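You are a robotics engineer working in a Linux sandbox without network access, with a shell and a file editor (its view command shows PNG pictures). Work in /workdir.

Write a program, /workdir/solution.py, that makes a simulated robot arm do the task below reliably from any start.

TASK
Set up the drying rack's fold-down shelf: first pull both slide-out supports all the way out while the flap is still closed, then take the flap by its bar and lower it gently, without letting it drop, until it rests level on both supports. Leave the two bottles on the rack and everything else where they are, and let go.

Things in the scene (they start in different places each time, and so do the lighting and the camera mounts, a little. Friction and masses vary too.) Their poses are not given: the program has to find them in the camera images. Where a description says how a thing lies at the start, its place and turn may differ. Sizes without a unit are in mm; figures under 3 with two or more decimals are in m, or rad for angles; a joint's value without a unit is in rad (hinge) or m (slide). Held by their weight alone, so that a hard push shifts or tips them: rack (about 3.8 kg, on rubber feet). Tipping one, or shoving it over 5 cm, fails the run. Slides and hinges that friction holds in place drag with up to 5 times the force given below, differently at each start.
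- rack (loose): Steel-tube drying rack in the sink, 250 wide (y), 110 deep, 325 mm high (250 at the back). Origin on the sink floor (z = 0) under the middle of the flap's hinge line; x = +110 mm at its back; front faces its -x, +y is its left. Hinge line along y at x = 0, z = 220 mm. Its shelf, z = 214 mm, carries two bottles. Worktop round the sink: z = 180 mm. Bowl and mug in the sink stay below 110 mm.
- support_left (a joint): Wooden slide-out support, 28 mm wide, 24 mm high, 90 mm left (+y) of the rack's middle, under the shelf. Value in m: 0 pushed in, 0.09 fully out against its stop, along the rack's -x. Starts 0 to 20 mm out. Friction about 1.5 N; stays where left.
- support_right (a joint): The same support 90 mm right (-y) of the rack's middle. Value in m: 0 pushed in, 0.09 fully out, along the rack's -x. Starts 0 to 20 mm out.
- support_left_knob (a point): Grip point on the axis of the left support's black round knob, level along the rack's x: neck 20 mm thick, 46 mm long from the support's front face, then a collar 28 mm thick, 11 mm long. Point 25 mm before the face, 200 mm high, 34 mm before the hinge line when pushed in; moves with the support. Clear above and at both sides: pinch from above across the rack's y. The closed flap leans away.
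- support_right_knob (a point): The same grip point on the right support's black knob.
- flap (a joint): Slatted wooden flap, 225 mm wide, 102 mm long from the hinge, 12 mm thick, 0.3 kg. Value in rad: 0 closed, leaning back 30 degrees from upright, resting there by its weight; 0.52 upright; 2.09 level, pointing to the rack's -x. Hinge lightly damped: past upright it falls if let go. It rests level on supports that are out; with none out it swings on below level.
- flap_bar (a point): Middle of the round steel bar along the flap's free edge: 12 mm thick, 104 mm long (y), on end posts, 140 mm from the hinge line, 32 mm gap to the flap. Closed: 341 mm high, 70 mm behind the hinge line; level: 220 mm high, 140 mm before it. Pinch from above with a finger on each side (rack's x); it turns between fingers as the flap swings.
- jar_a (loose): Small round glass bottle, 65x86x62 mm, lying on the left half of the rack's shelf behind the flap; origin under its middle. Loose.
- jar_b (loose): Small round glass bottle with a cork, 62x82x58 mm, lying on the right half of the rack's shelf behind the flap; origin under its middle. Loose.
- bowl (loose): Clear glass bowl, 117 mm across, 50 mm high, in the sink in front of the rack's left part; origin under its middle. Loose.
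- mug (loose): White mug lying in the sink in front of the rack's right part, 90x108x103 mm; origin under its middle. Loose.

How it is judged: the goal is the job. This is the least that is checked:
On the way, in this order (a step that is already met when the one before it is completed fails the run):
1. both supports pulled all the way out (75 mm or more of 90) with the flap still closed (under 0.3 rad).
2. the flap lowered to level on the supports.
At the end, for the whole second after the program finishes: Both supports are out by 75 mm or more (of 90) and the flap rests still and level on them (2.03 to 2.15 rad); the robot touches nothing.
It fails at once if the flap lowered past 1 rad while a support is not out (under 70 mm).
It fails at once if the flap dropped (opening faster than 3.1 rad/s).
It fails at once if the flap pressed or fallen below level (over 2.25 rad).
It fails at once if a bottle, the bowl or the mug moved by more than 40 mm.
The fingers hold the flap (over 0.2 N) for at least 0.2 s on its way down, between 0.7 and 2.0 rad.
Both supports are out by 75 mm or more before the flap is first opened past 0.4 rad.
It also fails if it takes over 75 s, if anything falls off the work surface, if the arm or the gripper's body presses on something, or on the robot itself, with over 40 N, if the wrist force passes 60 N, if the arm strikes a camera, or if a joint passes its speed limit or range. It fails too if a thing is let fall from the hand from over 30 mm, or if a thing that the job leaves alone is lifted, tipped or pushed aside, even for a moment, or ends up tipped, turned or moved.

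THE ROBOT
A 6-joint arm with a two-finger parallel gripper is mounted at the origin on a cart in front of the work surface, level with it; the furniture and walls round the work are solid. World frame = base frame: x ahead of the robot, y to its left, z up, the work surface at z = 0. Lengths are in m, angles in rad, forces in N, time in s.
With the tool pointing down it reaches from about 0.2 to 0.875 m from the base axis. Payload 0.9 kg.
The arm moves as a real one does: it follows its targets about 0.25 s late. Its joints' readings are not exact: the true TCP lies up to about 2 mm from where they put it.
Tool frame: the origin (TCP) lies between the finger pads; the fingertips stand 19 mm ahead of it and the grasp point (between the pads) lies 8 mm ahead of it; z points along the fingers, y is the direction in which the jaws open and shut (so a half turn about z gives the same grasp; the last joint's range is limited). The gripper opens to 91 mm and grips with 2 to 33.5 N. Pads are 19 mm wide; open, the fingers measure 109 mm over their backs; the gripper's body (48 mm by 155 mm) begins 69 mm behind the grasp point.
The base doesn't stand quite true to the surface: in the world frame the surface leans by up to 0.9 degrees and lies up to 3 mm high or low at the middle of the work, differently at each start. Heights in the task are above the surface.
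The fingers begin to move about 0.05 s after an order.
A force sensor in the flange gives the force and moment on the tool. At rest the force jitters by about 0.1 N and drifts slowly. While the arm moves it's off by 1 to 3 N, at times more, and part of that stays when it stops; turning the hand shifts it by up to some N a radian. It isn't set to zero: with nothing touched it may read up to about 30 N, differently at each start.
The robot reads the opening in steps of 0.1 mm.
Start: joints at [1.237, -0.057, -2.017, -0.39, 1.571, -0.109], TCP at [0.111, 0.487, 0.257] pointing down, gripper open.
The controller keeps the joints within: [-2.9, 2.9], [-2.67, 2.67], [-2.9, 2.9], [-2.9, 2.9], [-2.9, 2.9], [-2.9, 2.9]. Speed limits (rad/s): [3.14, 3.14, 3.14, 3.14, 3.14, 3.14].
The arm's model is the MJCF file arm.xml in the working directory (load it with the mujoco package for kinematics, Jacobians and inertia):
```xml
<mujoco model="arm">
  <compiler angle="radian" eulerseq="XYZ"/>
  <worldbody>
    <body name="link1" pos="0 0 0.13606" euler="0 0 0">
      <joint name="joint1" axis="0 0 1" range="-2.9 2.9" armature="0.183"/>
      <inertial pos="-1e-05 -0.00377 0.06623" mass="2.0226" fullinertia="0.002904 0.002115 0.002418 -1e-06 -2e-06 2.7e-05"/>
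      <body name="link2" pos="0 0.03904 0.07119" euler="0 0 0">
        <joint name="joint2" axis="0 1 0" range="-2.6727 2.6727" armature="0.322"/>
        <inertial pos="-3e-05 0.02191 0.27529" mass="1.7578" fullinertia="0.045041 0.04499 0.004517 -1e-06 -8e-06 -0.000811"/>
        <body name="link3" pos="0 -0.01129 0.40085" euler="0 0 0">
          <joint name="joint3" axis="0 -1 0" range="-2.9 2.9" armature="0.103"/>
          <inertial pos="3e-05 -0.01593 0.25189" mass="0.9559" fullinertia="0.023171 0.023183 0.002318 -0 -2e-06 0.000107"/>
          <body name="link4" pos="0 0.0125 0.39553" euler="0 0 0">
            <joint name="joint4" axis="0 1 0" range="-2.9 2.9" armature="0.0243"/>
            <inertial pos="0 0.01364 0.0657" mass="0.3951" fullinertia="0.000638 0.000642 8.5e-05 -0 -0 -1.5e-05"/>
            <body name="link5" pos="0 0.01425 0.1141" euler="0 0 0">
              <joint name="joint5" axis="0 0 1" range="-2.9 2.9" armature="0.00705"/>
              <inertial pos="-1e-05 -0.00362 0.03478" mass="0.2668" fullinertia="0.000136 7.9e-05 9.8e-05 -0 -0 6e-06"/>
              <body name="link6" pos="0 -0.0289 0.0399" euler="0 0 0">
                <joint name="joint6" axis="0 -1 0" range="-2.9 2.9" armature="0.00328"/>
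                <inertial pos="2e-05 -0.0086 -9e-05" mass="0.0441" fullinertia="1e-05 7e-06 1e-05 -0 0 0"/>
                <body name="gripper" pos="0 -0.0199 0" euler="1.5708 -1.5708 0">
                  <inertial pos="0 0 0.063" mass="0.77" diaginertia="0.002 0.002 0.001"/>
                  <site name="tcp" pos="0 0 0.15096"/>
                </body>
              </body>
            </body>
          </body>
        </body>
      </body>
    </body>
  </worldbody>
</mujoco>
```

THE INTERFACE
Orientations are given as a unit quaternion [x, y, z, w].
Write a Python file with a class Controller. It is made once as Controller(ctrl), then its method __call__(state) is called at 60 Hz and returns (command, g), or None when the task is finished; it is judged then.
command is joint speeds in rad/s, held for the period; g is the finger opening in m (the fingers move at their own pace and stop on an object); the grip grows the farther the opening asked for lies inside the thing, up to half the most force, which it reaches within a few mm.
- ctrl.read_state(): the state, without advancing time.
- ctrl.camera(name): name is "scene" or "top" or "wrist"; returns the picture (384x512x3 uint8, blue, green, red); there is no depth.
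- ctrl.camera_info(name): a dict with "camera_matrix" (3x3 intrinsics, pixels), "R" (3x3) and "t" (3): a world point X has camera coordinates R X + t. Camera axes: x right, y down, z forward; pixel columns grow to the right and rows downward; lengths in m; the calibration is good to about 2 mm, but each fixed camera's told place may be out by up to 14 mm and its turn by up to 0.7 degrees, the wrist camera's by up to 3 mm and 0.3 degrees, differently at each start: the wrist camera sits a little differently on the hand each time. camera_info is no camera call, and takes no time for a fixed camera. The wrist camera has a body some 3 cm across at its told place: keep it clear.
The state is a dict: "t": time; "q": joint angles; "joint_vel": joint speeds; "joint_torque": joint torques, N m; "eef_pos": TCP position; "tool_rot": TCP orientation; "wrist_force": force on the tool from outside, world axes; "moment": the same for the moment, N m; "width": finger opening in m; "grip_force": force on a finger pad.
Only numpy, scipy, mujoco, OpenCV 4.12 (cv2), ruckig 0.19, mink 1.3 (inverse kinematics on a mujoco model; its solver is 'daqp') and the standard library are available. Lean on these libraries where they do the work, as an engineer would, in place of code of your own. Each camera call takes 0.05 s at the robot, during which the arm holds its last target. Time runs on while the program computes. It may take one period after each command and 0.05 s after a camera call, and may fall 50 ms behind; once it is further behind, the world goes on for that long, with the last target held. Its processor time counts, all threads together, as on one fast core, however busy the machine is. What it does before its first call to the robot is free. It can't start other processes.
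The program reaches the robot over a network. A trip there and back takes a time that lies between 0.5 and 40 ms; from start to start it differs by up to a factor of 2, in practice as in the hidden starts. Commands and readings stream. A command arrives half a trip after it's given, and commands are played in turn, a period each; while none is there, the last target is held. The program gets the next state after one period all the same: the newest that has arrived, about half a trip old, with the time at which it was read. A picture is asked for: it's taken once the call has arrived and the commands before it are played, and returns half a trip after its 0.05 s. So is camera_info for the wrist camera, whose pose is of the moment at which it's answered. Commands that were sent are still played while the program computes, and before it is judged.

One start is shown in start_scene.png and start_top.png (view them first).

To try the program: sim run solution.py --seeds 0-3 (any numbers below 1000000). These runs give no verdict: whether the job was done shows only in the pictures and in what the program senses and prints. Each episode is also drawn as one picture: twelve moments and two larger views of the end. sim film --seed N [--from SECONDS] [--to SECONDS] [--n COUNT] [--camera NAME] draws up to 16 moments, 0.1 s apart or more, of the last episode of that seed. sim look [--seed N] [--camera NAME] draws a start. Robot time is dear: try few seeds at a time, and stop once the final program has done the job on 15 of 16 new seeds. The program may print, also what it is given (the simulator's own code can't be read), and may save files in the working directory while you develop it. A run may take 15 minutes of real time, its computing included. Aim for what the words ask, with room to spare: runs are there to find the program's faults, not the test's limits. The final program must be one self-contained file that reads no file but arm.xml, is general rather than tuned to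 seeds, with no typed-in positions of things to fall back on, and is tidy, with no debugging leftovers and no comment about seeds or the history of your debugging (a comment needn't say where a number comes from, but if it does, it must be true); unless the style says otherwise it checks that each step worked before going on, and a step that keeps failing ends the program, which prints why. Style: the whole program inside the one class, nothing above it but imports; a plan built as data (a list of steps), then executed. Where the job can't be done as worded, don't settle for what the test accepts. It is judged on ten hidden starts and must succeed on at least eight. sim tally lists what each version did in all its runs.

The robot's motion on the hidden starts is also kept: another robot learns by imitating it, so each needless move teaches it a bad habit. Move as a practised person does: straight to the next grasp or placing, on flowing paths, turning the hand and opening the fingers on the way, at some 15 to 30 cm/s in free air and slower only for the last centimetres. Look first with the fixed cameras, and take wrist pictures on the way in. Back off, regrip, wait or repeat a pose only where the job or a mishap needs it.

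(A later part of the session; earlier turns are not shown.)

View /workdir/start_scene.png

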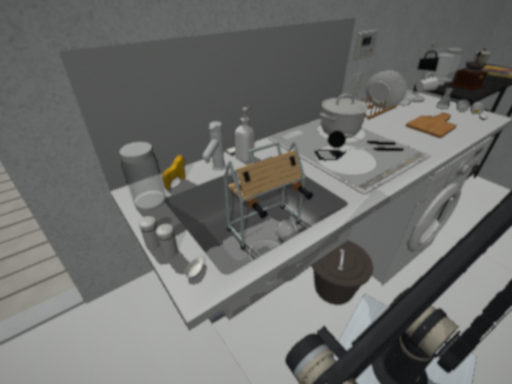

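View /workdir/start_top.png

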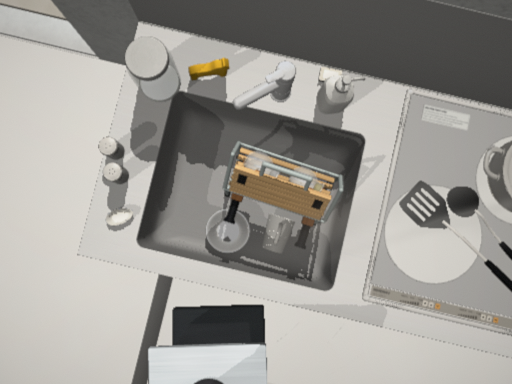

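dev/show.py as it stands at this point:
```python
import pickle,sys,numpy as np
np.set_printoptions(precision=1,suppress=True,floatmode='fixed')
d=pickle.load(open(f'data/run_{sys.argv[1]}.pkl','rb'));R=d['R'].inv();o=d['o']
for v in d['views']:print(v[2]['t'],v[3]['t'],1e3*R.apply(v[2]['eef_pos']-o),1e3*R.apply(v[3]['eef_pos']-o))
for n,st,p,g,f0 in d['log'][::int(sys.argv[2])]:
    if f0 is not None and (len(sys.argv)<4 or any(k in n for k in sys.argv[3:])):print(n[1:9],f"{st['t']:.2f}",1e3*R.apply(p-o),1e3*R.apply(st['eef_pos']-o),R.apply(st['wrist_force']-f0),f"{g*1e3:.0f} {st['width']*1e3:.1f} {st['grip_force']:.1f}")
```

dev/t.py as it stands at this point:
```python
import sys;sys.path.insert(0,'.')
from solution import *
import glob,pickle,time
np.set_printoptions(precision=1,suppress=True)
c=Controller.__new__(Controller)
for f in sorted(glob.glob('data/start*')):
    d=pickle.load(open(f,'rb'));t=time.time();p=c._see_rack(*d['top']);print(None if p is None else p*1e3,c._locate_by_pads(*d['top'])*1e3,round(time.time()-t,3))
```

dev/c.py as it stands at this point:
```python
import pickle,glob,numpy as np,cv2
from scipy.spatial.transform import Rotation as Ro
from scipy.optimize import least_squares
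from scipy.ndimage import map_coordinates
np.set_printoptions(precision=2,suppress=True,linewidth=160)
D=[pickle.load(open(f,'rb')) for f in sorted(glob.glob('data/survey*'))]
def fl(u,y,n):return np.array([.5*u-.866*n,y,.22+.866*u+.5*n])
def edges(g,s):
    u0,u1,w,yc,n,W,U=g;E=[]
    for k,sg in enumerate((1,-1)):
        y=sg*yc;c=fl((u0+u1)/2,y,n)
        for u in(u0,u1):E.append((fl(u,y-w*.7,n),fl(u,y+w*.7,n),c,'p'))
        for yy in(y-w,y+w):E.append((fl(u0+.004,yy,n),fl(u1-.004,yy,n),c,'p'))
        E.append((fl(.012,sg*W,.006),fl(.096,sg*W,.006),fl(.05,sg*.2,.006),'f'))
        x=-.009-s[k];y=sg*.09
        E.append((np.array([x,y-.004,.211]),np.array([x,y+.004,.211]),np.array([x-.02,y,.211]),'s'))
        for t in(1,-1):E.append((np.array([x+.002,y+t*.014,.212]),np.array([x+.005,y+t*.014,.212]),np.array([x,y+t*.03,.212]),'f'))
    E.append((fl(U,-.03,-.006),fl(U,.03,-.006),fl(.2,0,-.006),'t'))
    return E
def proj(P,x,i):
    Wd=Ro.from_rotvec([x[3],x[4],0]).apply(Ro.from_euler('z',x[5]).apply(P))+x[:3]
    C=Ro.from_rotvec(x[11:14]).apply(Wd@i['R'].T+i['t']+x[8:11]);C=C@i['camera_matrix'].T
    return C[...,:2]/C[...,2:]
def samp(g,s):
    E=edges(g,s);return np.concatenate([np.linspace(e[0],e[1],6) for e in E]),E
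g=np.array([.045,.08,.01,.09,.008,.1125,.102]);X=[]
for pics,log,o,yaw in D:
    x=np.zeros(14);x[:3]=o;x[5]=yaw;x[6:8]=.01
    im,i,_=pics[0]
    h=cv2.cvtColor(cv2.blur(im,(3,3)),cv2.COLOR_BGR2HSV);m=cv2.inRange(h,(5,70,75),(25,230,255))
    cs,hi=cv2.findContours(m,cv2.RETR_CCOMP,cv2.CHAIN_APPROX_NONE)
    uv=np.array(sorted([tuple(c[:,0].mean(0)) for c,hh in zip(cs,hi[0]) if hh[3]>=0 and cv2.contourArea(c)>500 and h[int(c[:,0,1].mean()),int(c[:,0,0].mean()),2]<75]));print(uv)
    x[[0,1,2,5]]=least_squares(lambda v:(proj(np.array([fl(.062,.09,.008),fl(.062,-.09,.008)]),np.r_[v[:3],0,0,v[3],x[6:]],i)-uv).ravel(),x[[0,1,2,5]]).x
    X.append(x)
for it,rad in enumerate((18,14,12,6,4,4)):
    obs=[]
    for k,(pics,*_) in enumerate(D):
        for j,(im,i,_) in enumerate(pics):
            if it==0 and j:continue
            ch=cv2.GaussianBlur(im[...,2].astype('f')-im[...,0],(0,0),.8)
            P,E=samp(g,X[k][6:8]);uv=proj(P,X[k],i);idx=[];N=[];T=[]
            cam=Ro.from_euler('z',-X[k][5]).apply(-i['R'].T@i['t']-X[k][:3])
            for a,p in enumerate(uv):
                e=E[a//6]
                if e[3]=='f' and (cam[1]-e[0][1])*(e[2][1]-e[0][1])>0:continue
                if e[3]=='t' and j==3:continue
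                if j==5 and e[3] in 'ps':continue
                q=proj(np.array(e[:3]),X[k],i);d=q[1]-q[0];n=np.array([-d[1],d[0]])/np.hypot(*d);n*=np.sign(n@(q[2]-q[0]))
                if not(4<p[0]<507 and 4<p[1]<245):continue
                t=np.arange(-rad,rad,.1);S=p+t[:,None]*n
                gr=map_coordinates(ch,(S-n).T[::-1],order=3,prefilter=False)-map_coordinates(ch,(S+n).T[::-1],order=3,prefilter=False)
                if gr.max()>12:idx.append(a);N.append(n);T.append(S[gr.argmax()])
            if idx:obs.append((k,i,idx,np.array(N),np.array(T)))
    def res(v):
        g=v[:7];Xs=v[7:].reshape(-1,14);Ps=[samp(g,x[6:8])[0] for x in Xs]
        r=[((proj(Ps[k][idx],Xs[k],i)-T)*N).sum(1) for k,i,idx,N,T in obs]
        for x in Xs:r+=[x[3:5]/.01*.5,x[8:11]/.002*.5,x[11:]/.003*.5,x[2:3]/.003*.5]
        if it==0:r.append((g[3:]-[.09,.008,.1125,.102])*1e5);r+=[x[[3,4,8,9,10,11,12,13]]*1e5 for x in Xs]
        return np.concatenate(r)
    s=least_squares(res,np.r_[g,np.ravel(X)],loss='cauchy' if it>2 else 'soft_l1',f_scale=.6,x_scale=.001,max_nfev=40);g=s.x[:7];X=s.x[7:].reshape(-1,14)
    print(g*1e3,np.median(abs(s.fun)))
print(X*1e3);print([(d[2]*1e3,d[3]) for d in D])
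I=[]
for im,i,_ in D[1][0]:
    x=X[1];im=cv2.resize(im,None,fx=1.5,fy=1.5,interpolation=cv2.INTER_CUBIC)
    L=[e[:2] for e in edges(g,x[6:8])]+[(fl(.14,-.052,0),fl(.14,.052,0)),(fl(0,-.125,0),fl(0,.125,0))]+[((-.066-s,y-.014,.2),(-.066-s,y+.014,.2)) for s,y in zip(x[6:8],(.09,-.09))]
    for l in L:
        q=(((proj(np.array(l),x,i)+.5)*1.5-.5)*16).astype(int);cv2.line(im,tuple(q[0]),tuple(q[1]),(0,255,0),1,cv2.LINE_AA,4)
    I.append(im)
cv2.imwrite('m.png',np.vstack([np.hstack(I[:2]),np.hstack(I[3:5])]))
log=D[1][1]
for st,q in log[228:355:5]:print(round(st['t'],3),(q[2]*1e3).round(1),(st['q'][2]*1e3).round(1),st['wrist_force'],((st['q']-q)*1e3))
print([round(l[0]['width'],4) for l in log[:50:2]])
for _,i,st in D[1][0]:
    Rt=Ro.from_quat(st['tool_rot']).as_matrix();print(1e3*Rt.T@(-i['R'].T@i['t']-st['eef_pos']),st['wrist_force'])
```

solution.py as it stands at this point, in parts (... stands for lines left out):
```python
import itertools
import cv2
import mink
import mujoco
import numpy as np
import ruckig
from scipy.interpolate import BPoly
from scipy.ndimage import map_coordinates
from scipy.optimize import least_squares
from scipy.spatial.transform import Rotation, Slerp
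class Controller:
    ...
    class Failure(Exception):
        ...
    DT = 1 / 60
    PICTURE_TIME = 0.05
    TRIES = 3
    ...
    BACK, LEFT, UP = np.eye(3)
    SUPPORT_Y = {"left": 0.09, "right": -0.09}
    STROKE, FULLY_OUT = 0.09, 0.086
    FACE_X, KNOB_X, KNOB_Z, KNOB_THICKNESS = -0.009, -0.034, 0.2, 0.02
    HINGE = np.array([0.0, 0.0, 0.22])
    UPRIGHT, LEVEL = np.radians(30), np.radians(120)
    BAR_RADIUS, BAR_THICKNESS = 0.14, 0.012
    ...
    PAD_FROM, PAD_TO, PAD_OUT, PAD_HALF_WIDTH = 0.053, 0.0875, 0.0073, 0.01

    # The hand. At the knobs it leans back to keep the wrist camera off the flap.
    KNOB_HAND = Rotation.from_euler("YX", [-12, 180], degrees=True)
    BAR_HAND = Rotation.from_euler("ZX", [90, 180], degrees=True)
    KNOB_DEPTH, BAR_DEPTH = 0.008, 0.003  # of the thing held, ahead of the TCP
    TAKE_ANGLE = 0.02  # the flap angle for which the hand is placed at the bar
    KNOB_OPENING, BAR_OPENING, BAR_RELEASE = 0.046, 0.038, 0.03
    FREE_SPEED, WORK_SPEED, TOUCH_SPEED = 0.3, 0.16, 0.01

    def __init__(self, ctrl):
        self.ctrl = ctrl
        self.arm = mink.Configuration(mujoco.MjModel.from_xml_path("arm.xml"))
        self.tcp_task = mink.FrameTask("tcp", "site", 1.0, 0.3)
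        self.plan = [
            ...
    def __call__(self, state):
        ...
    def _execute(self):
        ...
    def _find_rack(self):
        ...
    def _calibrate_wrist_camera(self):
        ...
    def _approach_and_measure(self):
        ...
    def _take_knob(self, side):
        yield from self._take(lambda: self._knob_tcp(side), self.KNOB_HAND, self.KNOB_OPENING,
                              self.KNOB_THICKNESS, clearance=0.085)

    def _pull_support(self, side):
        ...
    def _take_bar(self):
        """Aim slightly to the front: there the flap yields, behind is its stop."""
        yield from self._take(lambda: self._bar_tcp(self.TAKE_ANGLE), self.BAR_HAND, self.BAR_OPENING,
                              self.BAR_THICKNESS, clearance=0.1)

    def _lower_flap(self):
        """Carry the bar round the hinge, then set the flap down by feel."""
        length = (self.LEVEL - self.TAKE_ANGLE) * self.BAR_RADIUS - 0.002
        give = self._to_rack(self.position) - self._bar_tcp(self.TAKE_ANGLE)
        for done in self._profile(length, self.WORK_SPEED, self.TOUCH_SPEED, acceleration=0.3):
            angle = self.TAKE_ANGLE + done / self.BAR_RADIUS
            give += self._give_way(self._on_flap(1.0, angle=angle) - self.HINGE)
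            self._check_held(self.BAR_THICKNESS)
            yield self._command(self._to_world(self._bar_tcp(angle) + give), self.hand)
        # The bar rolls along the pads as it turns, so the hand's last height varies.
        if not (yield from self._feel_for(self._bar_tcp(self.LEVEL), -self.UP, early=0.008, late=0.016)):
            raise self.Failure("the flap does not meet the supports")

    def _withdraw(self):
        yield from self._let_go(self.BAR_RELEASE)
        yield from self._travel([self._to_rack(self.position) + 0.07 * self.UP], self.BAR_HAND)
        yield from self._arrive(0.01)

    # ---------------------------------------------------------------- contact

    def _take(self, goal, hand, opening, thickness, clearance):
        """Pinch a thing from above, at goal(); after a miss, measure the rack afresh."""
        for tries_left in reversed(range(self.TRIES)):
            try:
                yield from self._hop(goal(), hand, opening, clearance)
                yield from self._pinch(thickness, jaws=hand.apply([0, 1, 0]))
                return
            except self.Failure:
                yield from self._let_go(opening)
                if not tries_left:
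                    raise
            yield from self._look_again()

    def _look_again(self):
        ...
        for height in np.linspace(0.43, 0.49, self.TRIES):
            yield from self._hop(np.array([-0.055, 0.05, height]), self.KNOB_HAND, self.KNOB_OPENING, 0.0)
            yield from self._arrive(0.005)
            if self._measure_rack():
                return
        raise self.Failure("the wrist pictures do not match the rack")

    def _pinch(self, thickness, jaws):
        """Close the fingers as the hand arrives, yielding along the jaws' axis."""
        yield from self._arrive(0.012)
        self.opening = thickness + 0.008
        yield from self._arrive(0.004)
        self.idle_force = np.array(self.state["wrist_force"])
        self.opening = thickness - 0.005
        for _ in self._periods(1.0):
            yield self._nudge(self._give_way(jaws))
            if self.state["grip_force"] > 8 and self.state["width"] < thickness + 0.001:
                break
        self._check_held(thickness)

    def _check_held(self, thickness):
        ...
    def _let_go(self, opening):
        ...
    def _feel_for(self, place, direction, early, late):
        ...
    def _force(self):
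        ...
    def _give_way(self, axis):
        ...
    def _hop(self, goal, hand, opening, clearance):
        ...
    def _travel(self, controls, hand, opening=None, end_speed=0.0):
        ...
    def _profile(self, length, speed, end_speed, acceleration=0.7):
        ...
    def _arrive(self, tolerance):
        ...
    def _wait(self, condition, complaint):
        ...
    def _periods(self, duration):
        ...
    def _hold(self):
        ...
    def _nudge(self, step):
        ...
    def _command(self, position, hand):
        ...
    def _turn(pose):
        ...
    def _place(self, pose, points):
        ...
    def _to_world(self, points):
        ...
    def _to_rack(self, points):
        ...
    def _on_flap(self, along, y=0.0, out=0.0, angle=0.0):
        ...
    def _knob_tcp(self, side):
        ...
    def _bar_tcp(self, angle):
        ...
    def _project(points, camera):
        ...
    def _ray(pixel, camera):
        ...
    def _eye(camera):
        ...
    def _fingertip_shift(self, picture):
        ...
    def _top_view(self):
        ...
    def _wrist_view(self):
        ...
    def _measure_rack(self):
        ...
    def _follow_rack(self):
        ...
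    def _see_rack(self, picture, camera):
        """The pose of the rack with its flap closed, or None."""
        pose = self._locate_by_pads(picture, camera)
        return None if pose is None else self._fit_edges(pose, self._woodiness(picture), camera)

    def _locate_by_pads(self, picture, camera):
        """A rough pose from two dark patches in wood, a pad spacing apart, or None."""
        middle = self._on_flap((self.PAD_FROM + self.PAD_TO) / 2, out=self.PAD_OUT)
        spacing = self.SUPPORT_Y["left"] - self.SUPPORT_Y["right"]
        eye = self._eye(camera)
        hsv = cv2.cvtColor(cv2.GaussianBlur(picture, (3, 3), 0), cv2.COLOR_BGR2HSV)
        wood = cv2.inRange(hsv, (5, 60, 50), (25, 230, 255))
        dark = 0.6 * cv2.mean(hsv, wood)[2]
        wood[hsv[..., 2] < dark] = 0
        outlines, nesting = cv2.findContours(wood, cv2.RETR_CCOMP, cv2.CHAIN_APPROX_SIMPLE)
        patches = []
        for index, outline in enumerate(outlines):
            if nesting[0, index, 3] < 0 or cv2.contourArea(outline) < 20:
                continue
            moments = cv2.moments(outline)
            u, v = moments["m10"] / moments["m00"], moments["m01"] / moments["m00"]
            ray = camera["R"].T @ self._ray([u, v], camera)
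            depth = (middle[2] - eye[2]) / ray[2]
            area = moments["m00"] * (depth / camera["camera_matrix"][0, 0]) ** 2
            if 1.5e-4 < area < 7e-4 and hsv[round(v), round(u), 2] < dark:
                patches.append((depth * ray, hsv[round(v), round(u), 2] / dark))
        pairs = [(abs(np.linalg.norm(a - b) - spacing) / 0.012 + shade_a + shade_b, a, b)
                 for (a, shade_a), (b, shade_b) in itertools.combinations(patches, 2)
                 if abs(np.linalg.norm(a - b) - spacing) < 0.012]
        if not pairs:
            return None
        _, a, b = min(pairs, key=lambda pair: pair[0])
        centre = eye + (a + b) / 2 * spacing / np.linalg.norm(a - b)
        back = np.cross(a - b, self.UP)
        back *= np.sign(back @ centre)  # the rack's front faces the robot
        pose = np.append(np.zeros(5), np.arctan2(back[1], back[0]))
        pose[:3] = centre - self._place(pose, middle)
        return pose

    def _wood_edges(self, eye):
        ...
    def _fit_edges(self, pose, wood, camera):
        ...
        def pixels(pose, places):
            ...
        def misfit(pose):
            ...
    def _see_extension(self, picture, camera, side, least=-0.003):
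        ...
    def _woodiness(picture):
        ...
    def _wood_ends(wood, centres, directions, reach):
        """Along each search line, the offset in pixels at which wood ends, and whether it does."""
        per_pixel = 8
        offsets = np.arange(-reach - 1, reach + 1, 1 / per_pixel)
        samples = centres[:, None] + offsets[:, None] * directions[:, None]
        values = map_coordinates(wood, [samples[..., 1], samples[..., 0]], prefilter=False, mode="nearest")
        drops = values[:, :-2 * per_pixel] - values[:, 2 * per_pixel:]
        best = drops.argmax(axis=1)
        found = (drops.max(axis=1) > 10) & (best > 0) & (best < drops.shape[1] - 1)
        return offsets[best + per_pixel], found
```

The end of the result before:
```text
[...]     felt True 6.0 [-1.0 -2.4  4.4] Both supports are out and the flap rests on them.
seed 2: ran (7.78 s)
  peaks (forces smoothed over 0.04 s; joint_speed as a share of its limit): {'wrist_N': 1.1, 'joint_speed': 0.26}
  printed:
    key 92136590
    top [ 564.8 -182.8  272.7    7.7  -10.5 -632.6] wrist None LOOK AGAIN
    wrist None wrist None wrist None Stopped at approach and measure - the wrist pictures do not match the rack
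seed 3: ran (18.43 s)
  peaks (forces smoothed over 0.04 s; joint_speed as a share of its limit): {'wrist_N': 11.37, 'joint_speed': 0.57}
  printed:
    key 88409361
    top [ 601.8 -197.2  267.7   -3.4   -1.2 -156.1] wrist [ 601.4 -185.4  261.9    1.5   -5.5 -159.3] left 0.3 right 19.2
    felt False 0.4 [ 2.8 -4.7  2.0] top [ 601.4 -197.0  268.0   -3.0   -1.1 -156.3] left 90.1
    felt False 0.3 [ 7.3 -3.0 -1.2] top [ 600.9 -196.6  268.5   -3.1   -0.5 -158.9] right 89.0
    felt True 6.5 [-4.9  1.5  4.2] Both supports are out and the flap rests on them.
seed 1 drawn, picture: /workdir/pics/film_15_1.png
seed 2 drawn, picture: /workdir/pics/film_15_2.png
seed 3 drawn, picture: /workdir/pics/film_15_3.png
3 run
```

```bash
cd /workdir; cat > dev/t2.py <<'E'
import sys;sys.path.insert(0,'.')
from solution import *
import pickle
c=Controller.__new__(Controller)
d=pickle.load(open(f'data/run_{sys.argv[1]}.pkl','rb'));I=[]
for p,cam,*_ in d['views'][:3]:
    print(c._locate_by_pads(p,cam))
    hsv = cv2.cvtColor(cv2.GaussianBlur(p, (3, 3), 0), cv2.COLOR_BGR2HSV)
    wood = cv2.inRange(hsv, (5, 60, 50), (25, 230, 255));dark = 0.6 * cv2.mean(hsv, wood)[2];wood[hsv[..., 2] < dark] = 0;print(dark)
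    I.append(np.vstack([p,cv2.cvtColor(wood,8)]))
cv2.imwrite('m.png',np.hstack(I))
E
python dev/t2.py 92136590; python dev/show.py 88409361 5 | awk '$2>8.6'
```

View /workdir/m.png

```text
None
105.18959310240507
None
100.75342354931234
None
102.70666965285555
10.05 10.125 [-124.6  -90.1  208.9] [-127.2  -89.3  206.6]
pull_sup 8.64 [-56.5 -90.6 207.8] [-52.6 -90.7 209.7] [-0.3 -0.7  1.7] 15 19.5 16.7
pull_sup 8.72 [-63.5 -90.7 207.8] [-52.6 -90.7 209.7] [ 0.1 -0.9  2.0] 15 19.5 16.7
pull_sup 8.81 [-74.8 -90.7 207.8] [-52.9 -90.6 209.7] [ 7.1 -3.2 -0.2] 15 19.5 16.7
pull_sup 8.89 [-88.0 -90.8 207.8] [-55.8 -90.6 209.7] [ 7.5 -3.2  0.0] 15 19.5 16.7
pull_sup 8.97 [-101.1  -90.8  207.8] [-62.3 -90.7 209.6] [ 8.7 -3.5  0.1] 15 19.5 16.8
pull_sup 9.06 [-112.3  -90.9  207.8] [-71.6 -90.7 209.5] [ 7.5 -2.5 -0.5] 15 19.5 16.7
pull_sup 9.14 [-119.2  -90.9  207.8] [-82.7 -90.8 209.4] [ 7.7 -3.6 -0.7] 15 19.5 16.8
pull_sup 9.22 [-121.9  -91.0  207.8] [-93.9 -90.8 209.3] [ 6.9 -3.0 -0.9] 15 19.5 16.8
pull_sup 9.31 [-122.8  -91.0  207.8] [-103.6  -90.9  209.2] [ 6.3 -4.0 -0.4] 15 19.5 16.8
pull_sup 9.39 [-123.6  -91.0  207.8] [-110.6  -90.9  209.1] [ 6.2 -3.9 -1.2] 15 19.5 16.8
pull_sup 9.47 [-124.5  -91.0  207.8] [-115.1  -90.9  209.1] [ 6.5 -3.9 -0.7] 15 19.5 16.8
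pull_sup 9.56 [-125.3  -91.0  207.8] [-117.9  -91.0  209.1] [ 6.9 -4.0 -0.3] 15 19.5 16.7
pull_sup 9.64 [-126.1  -91.0  207.8] [-119.8  -91.0  209.1] [ 6.4 -3.2 -1.0] 15 19.5 16.7
pull_sup 9.72 [-127.0  -91.0  207.8] [-121.1  -91.0  209.0] [ 6.7 -3.7 -0.9] 15 19.5 16.7
pull_sup 9.81 [-127.8  -91.0  207.8] [-122.2  -91.0  209.0] [ 6.7 -3.6 -1.0] 15 19.5 16.7
pull_sup 9.89 [-128.6  -91.0  207.8] [-123.2  -91.0  209.0] [ 6.7 -3.7 -0.9] 15 19.5 16.8
take_bar 9.97 [-129.1  -91.0  207.8] [-123.9  -90.5  209.0] [ 7.4 -2.8 -1.5] 46 19.5 16.8
take_bar 10.21 [-129.1  -91.0  208.7] [-127.6  -88.4  206.6] [ 0.1 -0.0  0.0] 46 39.2 0.0
take_bar 10.29 [-129.1  -91.0  212.8] [-127.8  -88.4  207.2] [ 0.2 -0.6 -0.0] 46 44.9 0.0
take_bar 10.38 [-129.1  -91.0  221.8] [-128.1  -88.7  207.8] [-0.0  0.2 -0.3] 46 45.8 0.0
take_bar 10.46 [-129.1  -91.0  235.6] [-129.0  -88.7  208.8] [-0.9 -0.1 -0.7] 46 46.0 0.0
take_bar 10.54 [-128.8  -90.8  254.2] [-129.2  -89.0  213.6] [ 0.0  0.5 -0.2] 46 46.0 0.0
take_bar 10.62 [-127.8  -90.4  277.1] [-128.8  -89.4  222.5] [-0.1 -0.5 -1.9] 46 46.0 0.0
take_bar 10.71 [-125.5  -89.3  301.8] [-128.4  -89.6  235.1] [ 0.7  0.5 -1.2] 45 45.9 0.0
take_bar 10.79 [-121.1  -87.3  326.2] [-127.6  -90.0  251.8] [-1.1  0.7 -1.3] 45 45.6 0.0
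take_bar 10.88 [-113.7  -83.9  349.7] [-126.0  -90.2  271.9] [-0.3  0.3 -0.9] 44 45.2 0.0
take_bar 10.96 [-102.5  -78.7  371.3] [-123.0  -89.7  294.1] [-0.7  0.4 -0.1] 43 44.5 0.0
take_bar 11.04 [-87.3 -71.7 389.7] [-118.3  -88.5  317.1] [-0.9  0.7  0.2] 42 43.8 0.0
take_bar 11.12 [-68.8 -63.1 404.0] [-111.2  -85.8  340.5] [-0.1  2.0 -1.7] 41 42.9 0.0
take_bar 11.21 [-48.2 -53.6 414.1] [-100.8  -81.2  362.4] [0.2 1.6 0.9] 40 41.9 0.0
take_bar 11.29 [-26.3 -43.4 420.1] [-87.3 -75.0 381.3] [-1.4  0.9 -0.8] 40 40.9 0.0
take_bar 11.38 [ -3.8 -33.0 422.4] [-70.9 -67.4 396.9] [0.5 2.5 0.7] 39 40.0 0.0
take_bar 11.46 [ 18.7 -22.6 420.4] [-52.2 -58.8 408.6] [-1.9  1.0  0.1] 38 39.2 0.0
take_bar 11.54 [ 40.3 -12.6 413.1] [-32.0 -49.4 416.4] [-1.0  2.4  0.6] 38 38.6 0.0
take_bar 11.62 [ 57.3  -4.7 398.5] [-10.7 -39.5 420.1] [ 0.1  2.5 -0.5] 38 38.2 0.0
take_bar 11.71 [ 65.2  -1.1 380.1] [ 10.9 -28.9 419.2] [-0.5  3.0  1.0] 38 38.0 0.0
take_bar 11.79 [ 67.2  -0.2 364.5] [ 30.7 -17.1 412.5] [-1.0  3.9 -0.1] 38 38.0 0.0
take_bar 11.88 [ 67.5  -0.0 353.6] [ 45.7  -9.6 400.2] [0.6 3.3 0.0] 38 38.0 0.0
take_bar 11.96 [ 67.6  -0.0 347.6] [ 55.9  -4.6 386.6] [ 0.0  3.4 -1.3] 38 38.0 0.0
take_bar 12.04 [ 67.6  -0.0 345.7] [ 61.9  -1.7 374.4] [-0.3  2.6 -0.7] 38 38.0 0.0
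take_bar 12.12 [ 67.6   0.0 345.6] [ 65.0  -0.4 363.8] [-0.3  2.9 -0.2] 38 38.0 0.0
take_bar 12.21 [ 67.6   0.0 345.6] [ 66.6   0.3 356.2] [-1.0  2.4 -0.0] 20 38.0 0.0
take_bar 12.29 [ 67.6   0.0 345.6] [ 67.4   0.7 351.8] [-0.7  2.7 -0.1] 20 36.9 0.0
take_bar 12.38 [ 67.6   0.0 345.6] [ 67.9   1.0 349.4] [0.0 0.0 0.0] 7 27.6 0.0
take_bar 12.46 [ 67.6   0.0 345.6] [ 68.2   1.1 348.1] [ 0.3 -0.3 -0.3] 7 21.1 0.0
take_bar 12.54 [ 67.6   0.0 345.6] [ 68.9   1.2 348.1] [3.3 0.1 2.6] 7 12.2 1.2
lower_fl 12.62 [ 67.2   0.0 345.9] [ 69.0   1.2 348.1] [ 2.6 -0.5  2.3] 7 11.5 16.8
lower_fl 12.71 [ 65.1   0.0 347.0] [ 69.0   1.2 348.1] [ 2.4 -0.2  2.0] 7 11.5 16.7
lower_fl 12.79 [ 61.2   0.0 349.0] [ 69.0   1.2 348.1] [ 2.6 -0.2  2.9] 7 11.5 16.7
lower_fl 12.88 [ 55.3   0.0 351.8] [ 68.6   1.3 348.2] [ 4.0 -0.5  3.8] 7 11.5 16.7
lower_fl 12.96 [ 47.3   0.0 355.1] [ 66.5   1.3 349.3] [ 5.5 -0.6  4.1] 7 11.5 16.7
lower_fl 13.04 [ 37.2  -0.0 358.4] [ 63.0   1.2 351.2] [ 5.6 -0.9  4.1] 7 11.5 16.8
lower_fl 13.12 [ 24.9   0.0 361.3] [ 57.5   1.2 354.0] [ 5.1 -1.5  5.6] 7 11.5 16.7
lower_fl 13.21 [ 11.7   0.0 363.2] [ 50.1   1.2 357.2] [ 4.4 -0.5  4.9] 7 11.5 16.7
lower_fl 13.29 [ -1.6   0.0 363.7] [ 40.5   1.2 359.9] [ 3.9 -1.6  4.5] 7 11.5 16.8
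lower_fl 13.38 [-14.9   0.0 363.1] [ 28.9   1.1 362.3] [ 4.6 -1.0  6.3] 7 11.5 16.8
lower_fl 13.46 [-28.0   0.0 361.1] [ 16.5   1.1 363.7] [ 4.2 -0.5  4.8] 7 11.5 16.7
lower_fl 13.54 [-40.9   0.0 357.8] [  3.6   1.1 363.9] [ 1.3 -1.0  3.0] 7 11.5 16.7
lower_fl 13.62 [-53.4   0.0 353.3] [ -9.6   1.0 362.9] [ 1.9 -1.2  3.3] 7 11.5 16.7
lower_fl 13.71 [-65.4   0.0 347.6] [-22.8   1.0 360.7] [ 1.6 -0.6  2.1] 7 11.5 16.8
lower_fl 13.79 [-76.9   0.0 340.8] [-35.8   1.0 357.2] [ 1.8 -1.3  3.1] 7 11.5 16.8
lower_fl 13.88 [-87.6  -0.0 333.0] [-48.5   1.0 352.5] [ 0.8 -1.5  1.6] 7 11.4 16.7
lower_fl 13.96 [-97.6   0.0 324.2] [-60.8   1.0 346.6] [ 1.1 -0.5  1.1] 7 11.4 16.7
lower_fl 14.04 [-106.6    0.0  314.5] [-72.5   1.0 339.5] [ 0.8  0.4 -0.0] 7 11.2 16.8
lower_fl 14.12 [-114.8    0.0  303.9] [-83.5   1.1 331.4] [ 2.0 -0.4 -2.0] 7 11.1 16.9
lower_fl 14.21 [-121.8    0.0  292.6] [-93.6   1.1 322.4] [ 4.0 -1.2 -2.9] 7 11.0 17.0
lower_fl 14.29 [-127.6    0.0  280.6] [-102.8    1.1  312.7] [ 6.8 -0.5 -4.2] 7 10.9 17.2
lower_fl 14.38 [-132.2    0.0  268.2] [-110.9    1.2  302.8] [ 6.5 -0.8 -2.6] 7 10.8 17.2
lower_fl 14.46 [-135.4    0.0  256.3] [-117.9    1.2  292.3] [ 6.1 -0.3 -2.2] 7 10.8 17.2
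lower_fl 14.54 [-137.2    0.0  246.2] [-123.9    1.3  281.2] [ 5.6 -1.1 -2.1] 7 10.8 17.1
lower_fl 14.62 [-138.2    0.0  238.1] [-128.8    1.3  269.9] [ 5.3 -1.3 -1.3] 7 10.6 17.1
lower_fl 14.71 [-138.6    0.0  232.0] [-132.4    1.3  259.7] [ 5.3 -1.0 -1.0] 7 10.8 17.2
lower_fl 14.79 [-138.6    0.0  228.0] [-134.8    1.4  250.6] [ 5.3 -1.2 -0.8] 7 10.8 17.2
lower_fl 14.88 [-138.6    0.0  226.0] [-136.5    1.4  242.6] [ 5.4 -1.2 -0.5] 7 10.8 17.1
lower_fl 14.96 [-138.5   -0.0  225.2] [-137.4    1.4  236.2] [ 5.2 -0.5 -0.6] 7 10.6 17.0
lower_fl 15.04 [-138.5   -0.0  224.3] [-137.9    1.5  231.7] [ 4.9 -1.7 -0.3] 7 10.6 17.0
lower_fl 15.12 [-138.5   -0.0  223.5] [-138.1    1.5  228.8] [ 5.6 -1.2  0.0] 7 10.6 17.1
lower_fl 15.21 [-138.5   -0.0  222.7] [-138.2    1.5  226.8] [ 4.1 -0.8  0.4] 7 10.6 17.0
lower_fl 15.29 [-138.5   -0.0  221.8] [-138.3    1.5  225.3] [ 3.7 -1.0  0.4] 7 10.6 17.0
lower_fl 15.38 [-138.5   -0.0  221.0] [-138.3    1.5  224.1] [ 3.4 -0.4  0.3] 7 10.6 17.0
lower_fl 15.46 [-138.5   -0.0  220.2] [-138.3    1.5  223.0] [ 2.7 -0.7 -0.0] 7 10.6 16.9
lower_fl 15.54 [-138.5   -0.0  219.3] [-138.3    1.5  222.0] [ 2.4 -0.5 -0.0] 7 10.6 16.9
lower_fl 15.62 [-138.5   -0.0  218.5] [-138.3    1.5  221.1] [ 1.6 -0.1  0.6] 7 10.6 17.0
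lower_fl 15.71 [-138.5   -0.0  217.7] [-138.3    1.5  220.2] [ 1.4 -0.2  0.3] 7 10.6 17.0
lower_fl 15.79 [-138.5   -0.0  216.8] [-138.3    1.5  219.4] [1.0 0.0 0.2] 7 10.6 17.0
lower_fl 15.88 [-138.5   -0.0  216.0] [-138.3    1.5  218.6] [ 0.4 -0.2  0.1] 7 10.6 16.9
lower_fl 15.96 [-138.5   -0.0  215.2] [-138.2    1.5  217.8] [-0.3  0.2  0.5] 7 10.6 17.0
lower_fl 16.04 [-138.5   -0.0  214.3] [-138.2    1.4  216.9] [-0.9  0.2  0.2] 7 10.6 17.0
withdraw 16.12 [-138.5   -0.0  213.7] [-138.2    1.4  216.5] [-4.9  1.5  4.2] 30 10.6 16.8
withdraw 16.21 [-138.5   -0.0  213.7] [-138.1    1.4  216.4] [-6.9  2.1  5.9] 30 10.8 7.6
withdraw 16.29 [-138.5   -0.0  214.1] [-137.9    1.0  215.2] [ 0.3 -0.2  0.3] 30 18.8 0.0
withdraw 16.38 [-138.5   -0.0  217.3] [-137.9    0.9  214.4] [ 0.4 -0.3  0.0] 30 27.6 0.0
withdraw 16.46 [-138.5   -0.0  225.1] [-137.9    1.0  214.2] [ 0.3 -0.1  0.1] 30 29.6 0.0
withdraw 16.54 [-138.5   -0.0  237.2] [-138.5    1.1  214.1] [ 0.2 -0.3 -0.5] 30 29.9 0.0
withdraw 16.62 [-138.5   -0.0  251.6] [-138.9    1.3  217.2] [-0.1  0.1 -0.6] 30 30.0 0.0
withdraw 16.71 [-138.5   -0.0  265.4] [-138.4    1.2  225.0] [ 0.7 -0.9  0.0] 30 30.0 0.0
withdraw 16.79 [-138.5   -0.0  275.9] [-137.9    1.0  235.7] [ 0.5  0.6 -0.9] 30 30.0 0.0
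withdraw 16.88 [-138.5   -0.0  281.8] [-137.6    0.9  247.6] [ 0.5  1.0 -1.4] 30 30.0 0.0
withdraw 16.96 [-138.5   -0.0  283.6] [-137.3    0.9  259.4] [0.5 0.7 0.5] 30 30.0 0.0
withdraw 17.04 [-138.5   -0.0  283.7] [-137.3    0.9  269.0] [0.4 0.3 0.5] 30 30.0 0.0
```

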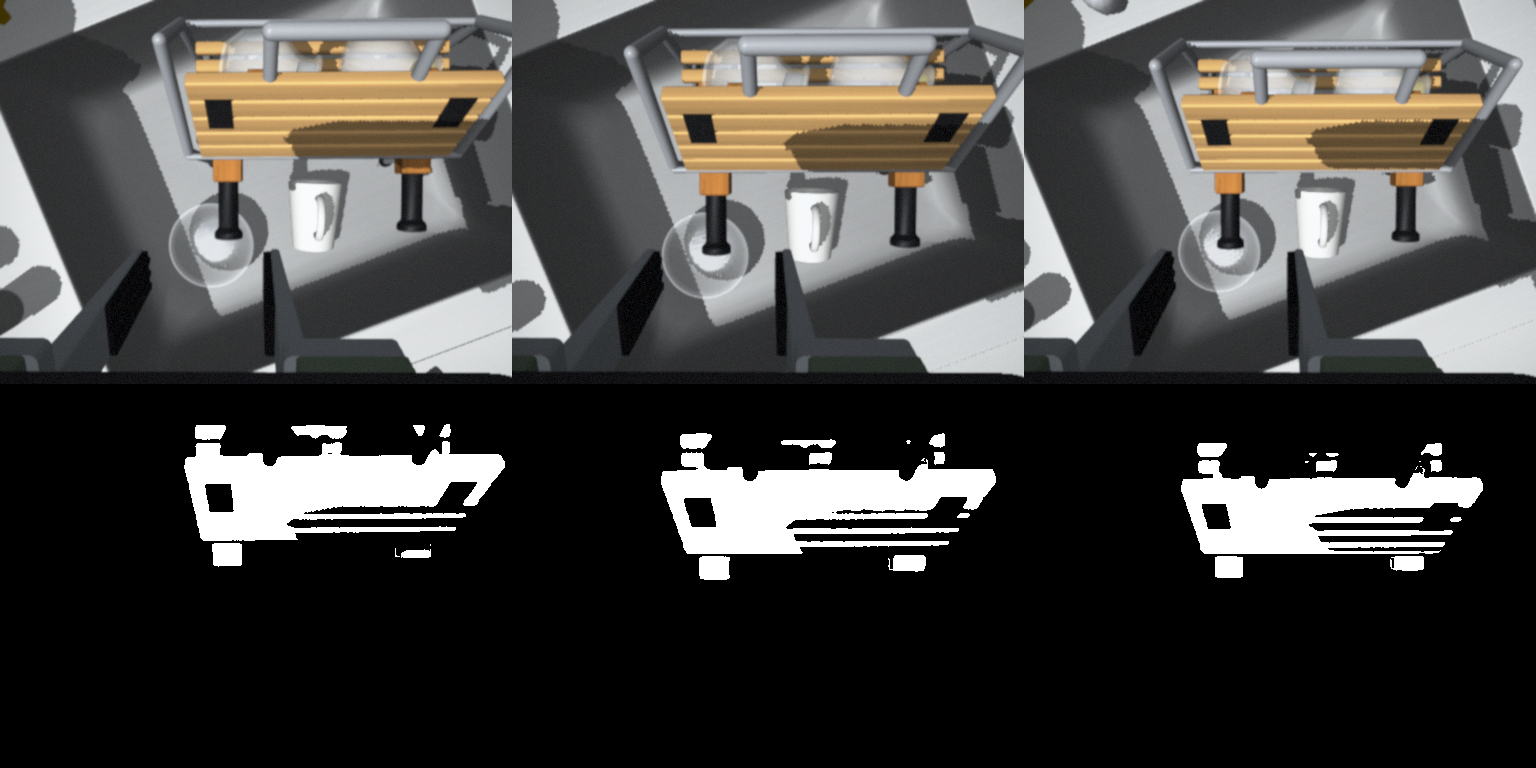

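```bash
cd /workdir; head -8 dev/edit.py > dev/ed.py; cat dev/ed.py - > dev/edit2.py <<'EOF'
between('        pose = self._locate_by_pads(picture, camera)','        middle = self._on_flap((','''        wood = self._woodiness(picture)
        for level in (28, 19, 40, 12, 55):  # shadow darkens the wood, glare tints the pads
            pose = self._locate_by_pads(wood > level, camera)
            if pose is not None:
                pose = self._fit_edges(pose, wood, camera)
            if pose is not None:
                return pose
        return None

    def _locate_by_pads(self, is_wood, camera):
        """A rough pose from two holes in the wood, a pad spacing apart, or None."""
''')
between('        hsv = cv2','        patches = []','''        outlines, nesting = cv2.findContours(is_wood.astype(np.uint8), cv2.RETR_CCOMP, cv2.CHAIN_APPROX_SIMPLE)
''')
between('            u, v = moments','            depth =','''            ray = camera["R"].T @ self._ray(np.array([moments["m10"], moments["m01"]]) / moments["m00"], camera)
''')
between('            if 1.5e-4','        centre = eye','''            solidity = moments["m00"] / cv2.contourArea(cv2.convexHull(outline))
            if 1.5e-4 < area < 7e-4 and solidity > 0.85:
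                patches.append(depth * ray)
        pairs = [(abs(np.linalg.norm(a - b) - spacing), a, b) for a, b in itertools.combinations(patches, 2)]
        mismatch, a, b = min(pairs, key=lambda pair: pair[0], default=(np.inf, None, None))
        if mismatch > 0.012:
            return None
''')
between('        per_pixel = 8','        samples =','''        per_pixel, rim = 8, 3
        offsets = np.arange(-reach - rim, reach + rim, 1 / per_pixel)
''')
s=s[:s.index('        drops = values')]+'''        inner = np.arange(rim * per_pixel, len(offsets) - rim * per_pixel)
        drops = values[:, inner - per_pixel] - values[:, inner + per_pixel]
        # Beyond a shadow's border some wood colour remains, so such a drop counts for less.
        remains = values[:, inner + rim * per_pixel] / np.maximum(values[:, inner - rim * per_pixel], 1)
        best = (drops * np.interp(remains, [0.2, 0.4], [1, 0.3])).argmax(axis=1)
        found = (drops.max(axis=1) > 10) & (best > 0) & (best < len(inner) - 1)
        return offsets[inner[best]], found
'''
rep('self.KNOB_THICKNESS, clearance=0.085','self.KNOB_THICKNESS, self.KNOB_SQUEEZE, clearance=0.085')
rep('self.BAR_THICKNESS, clearance=0.1','self.BAR_THICKNESS, self.BAR_SQUEEZE, clearance=0.1')
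rep('opening, thickness, clearance)','opening, thickness, squeeze, clearance)')
rep('self._pinch(thickness, jaws','self._pinch(thickness, squeeze, jaws')
rep('_pinch(self, thickness, jaws','_pinch(self, thickness, squeeze, jaws')
rep('thickness - 0.005','thickness - squeeze')
rep('["grip_force"] > 8','["grip_force"] > 3')
rep('    FREE_SPEED, WORK','    KNOB_SQUEEZE, BAR_SQUEEZE = 0.005, 0.0018  # light on the bar, which must turn in the fingers\n    FREE_SPEED, WORK')
rep('self.BAR_RADIUS - 0.002','self.BAR_RADIUS - 0.006')
rep('early=0.008','early=0.012')
open('solution.py','w').write(s)
EOF
python dev/edit2.py
cat > dev/t.py <<'E'
import sys;sys.path.insert(0,'.')
from solution import *
import glob,pickle,time
np.set_printoptions(precision=1,suppress=True)
c=Controller.__new__(Controller)
def go(p,cam,tag):
    t=time.time();r=c._see_rack(p,cam);t=time.time()-t;w=c._woodiness(p);c.rack=r
    lv=[(x:=c._locate_by_pads(w>l,cam)) is not None and (1 if c._fit_edges(x,w,cam) is not None else 9) for l in (12,19,28,40,55)]
    print(tag,None if r is None else (1e3*np.r_[c._place(r,c._on_flap(.053)),r[3:]],np.array([c._see_extension(p,cam,s) or np.nan for s in c.SUPPORT_Y])*1e3),np.array(lv,int),round(t,3))
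for f in sorted(glob.glob('data/start*')):go(*pickle.load(open(f,'rb'))['top'],f[5:])
for f in sorted(glob.glob('data/survey*')):go(*pickle.load(open(f,'rb'))[0][0][:2],f[5:])
for f in sorted(glob.glob('data/run*')):
    for v in pickle.load(open(f,'rb'))['views']:
        if 'appr' in v[4]:go(*v[:2],f[5:])
E
python dev/t.py
```

```text
start_80665766.pkl (array([ 558.7, -191.2,  270.3,   -3.8,    3.4, -171.4]), array([13.5,  3.3])) [1 1 1 1 0] 0.01
start_81554356.pkl (array([ 600.2,  -90. ,  266.8,    3. ,   -3. , -150.6]), array([4. , 2.9])) [1 1 1 1 1] 0.008
start_86134532.pkl (array([ 601.9, -128.2,  255.2,   -0.1,    0.9, -161.3]), array([15.9, 20.3])) [1 1 1 1 1] 0.009
start_87336213.pkl (array([ 566.7, -182.7,  255.1,    5.2,   -0.7, -462.7]), array([12.4,  6.3])) [1 1 1 1 1] 0.008
start_88409361.pkl (array([ 601.8, -197.2,  267.7,   -2.9,   -0.8, -155.4]), array([ 0.3, 19.5])) [1 1 1 1 0] 0.008
start_89429337.pkl (array([ 603.2,  -85.4,  272.3,    4.3,   -1.2, -382.8]), array([ 9.4, 18.8])) [1 1 1 1 0] 0.009
start_91600741.pkl (array([ 566.8,  -96.8,  259.4,    2.6,    0.8, -202.4]), array([17. ,  7.6])) [1 1 1 1 1] 0.007
start_92136590.pkl (array([ 564.7, -182.8,  272.9,    9.9,   -8.5, -632.1]), array([15.3,  8.1])) [1 1 1 1 1] 0.008
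survey_80665766.pkl (array([ 559.3, -187.8,  268.7,    0.2,   12. , -175.8]), array([13.6,  3.2])) [1 1 1 1 0] 0.011
survey_91600741.pkl (array([ 575.3, -111.6,  264.2,   -0.4,   22.4, -200.4]), array([15.1,  5.3])) [0 1 1 1 1] 0.01
survey_92136590.pkl (array([ 552.2, -186. ,  262.6,    8.3,    0.5, -631.2]), array([14.6,  7.6])) [1 1 1 1 0] 0.01
run_88409361.pkl (array([ 601.4, -185.4,  261.9,    1.1,   -5.3, -159.4]), array([ 0.3, 19.2])) [1 1 1 1 1] 0.01
run_91600741.pkl (array([ 575.3, -111.9,  263.7,    1. ,   25.2, -199.7]), array([14.6,  5.1])) [0 1 1 1 1] 0.011
run_92136590.pkl (array([ 554.2, -185.6,  263.3,    8.4,   -4.7, -630.3]), array([14.9,  7.9])) [1 1 1 1 0] 0.009
run_92136590.pkl (array([ 554.4, -185.6,  263.7,    8. ,    1.8, -630.2]), array([14.6,  7.4])) [1 1 1 1 0] 0.009
run_92136590.pkl (array([ 554.4, -185.7,  263.6,    5.2,   -0.3, -630.8]), array([15. ,  7.6])) [1 1 1 1 0] 0.009
run_92136590.pkl (array([ 554.3, -185.8,  263.7,    7.2,   -1. , -630.3]), array([15.,  8.])) [1 1 1 1 0] 0.008
```

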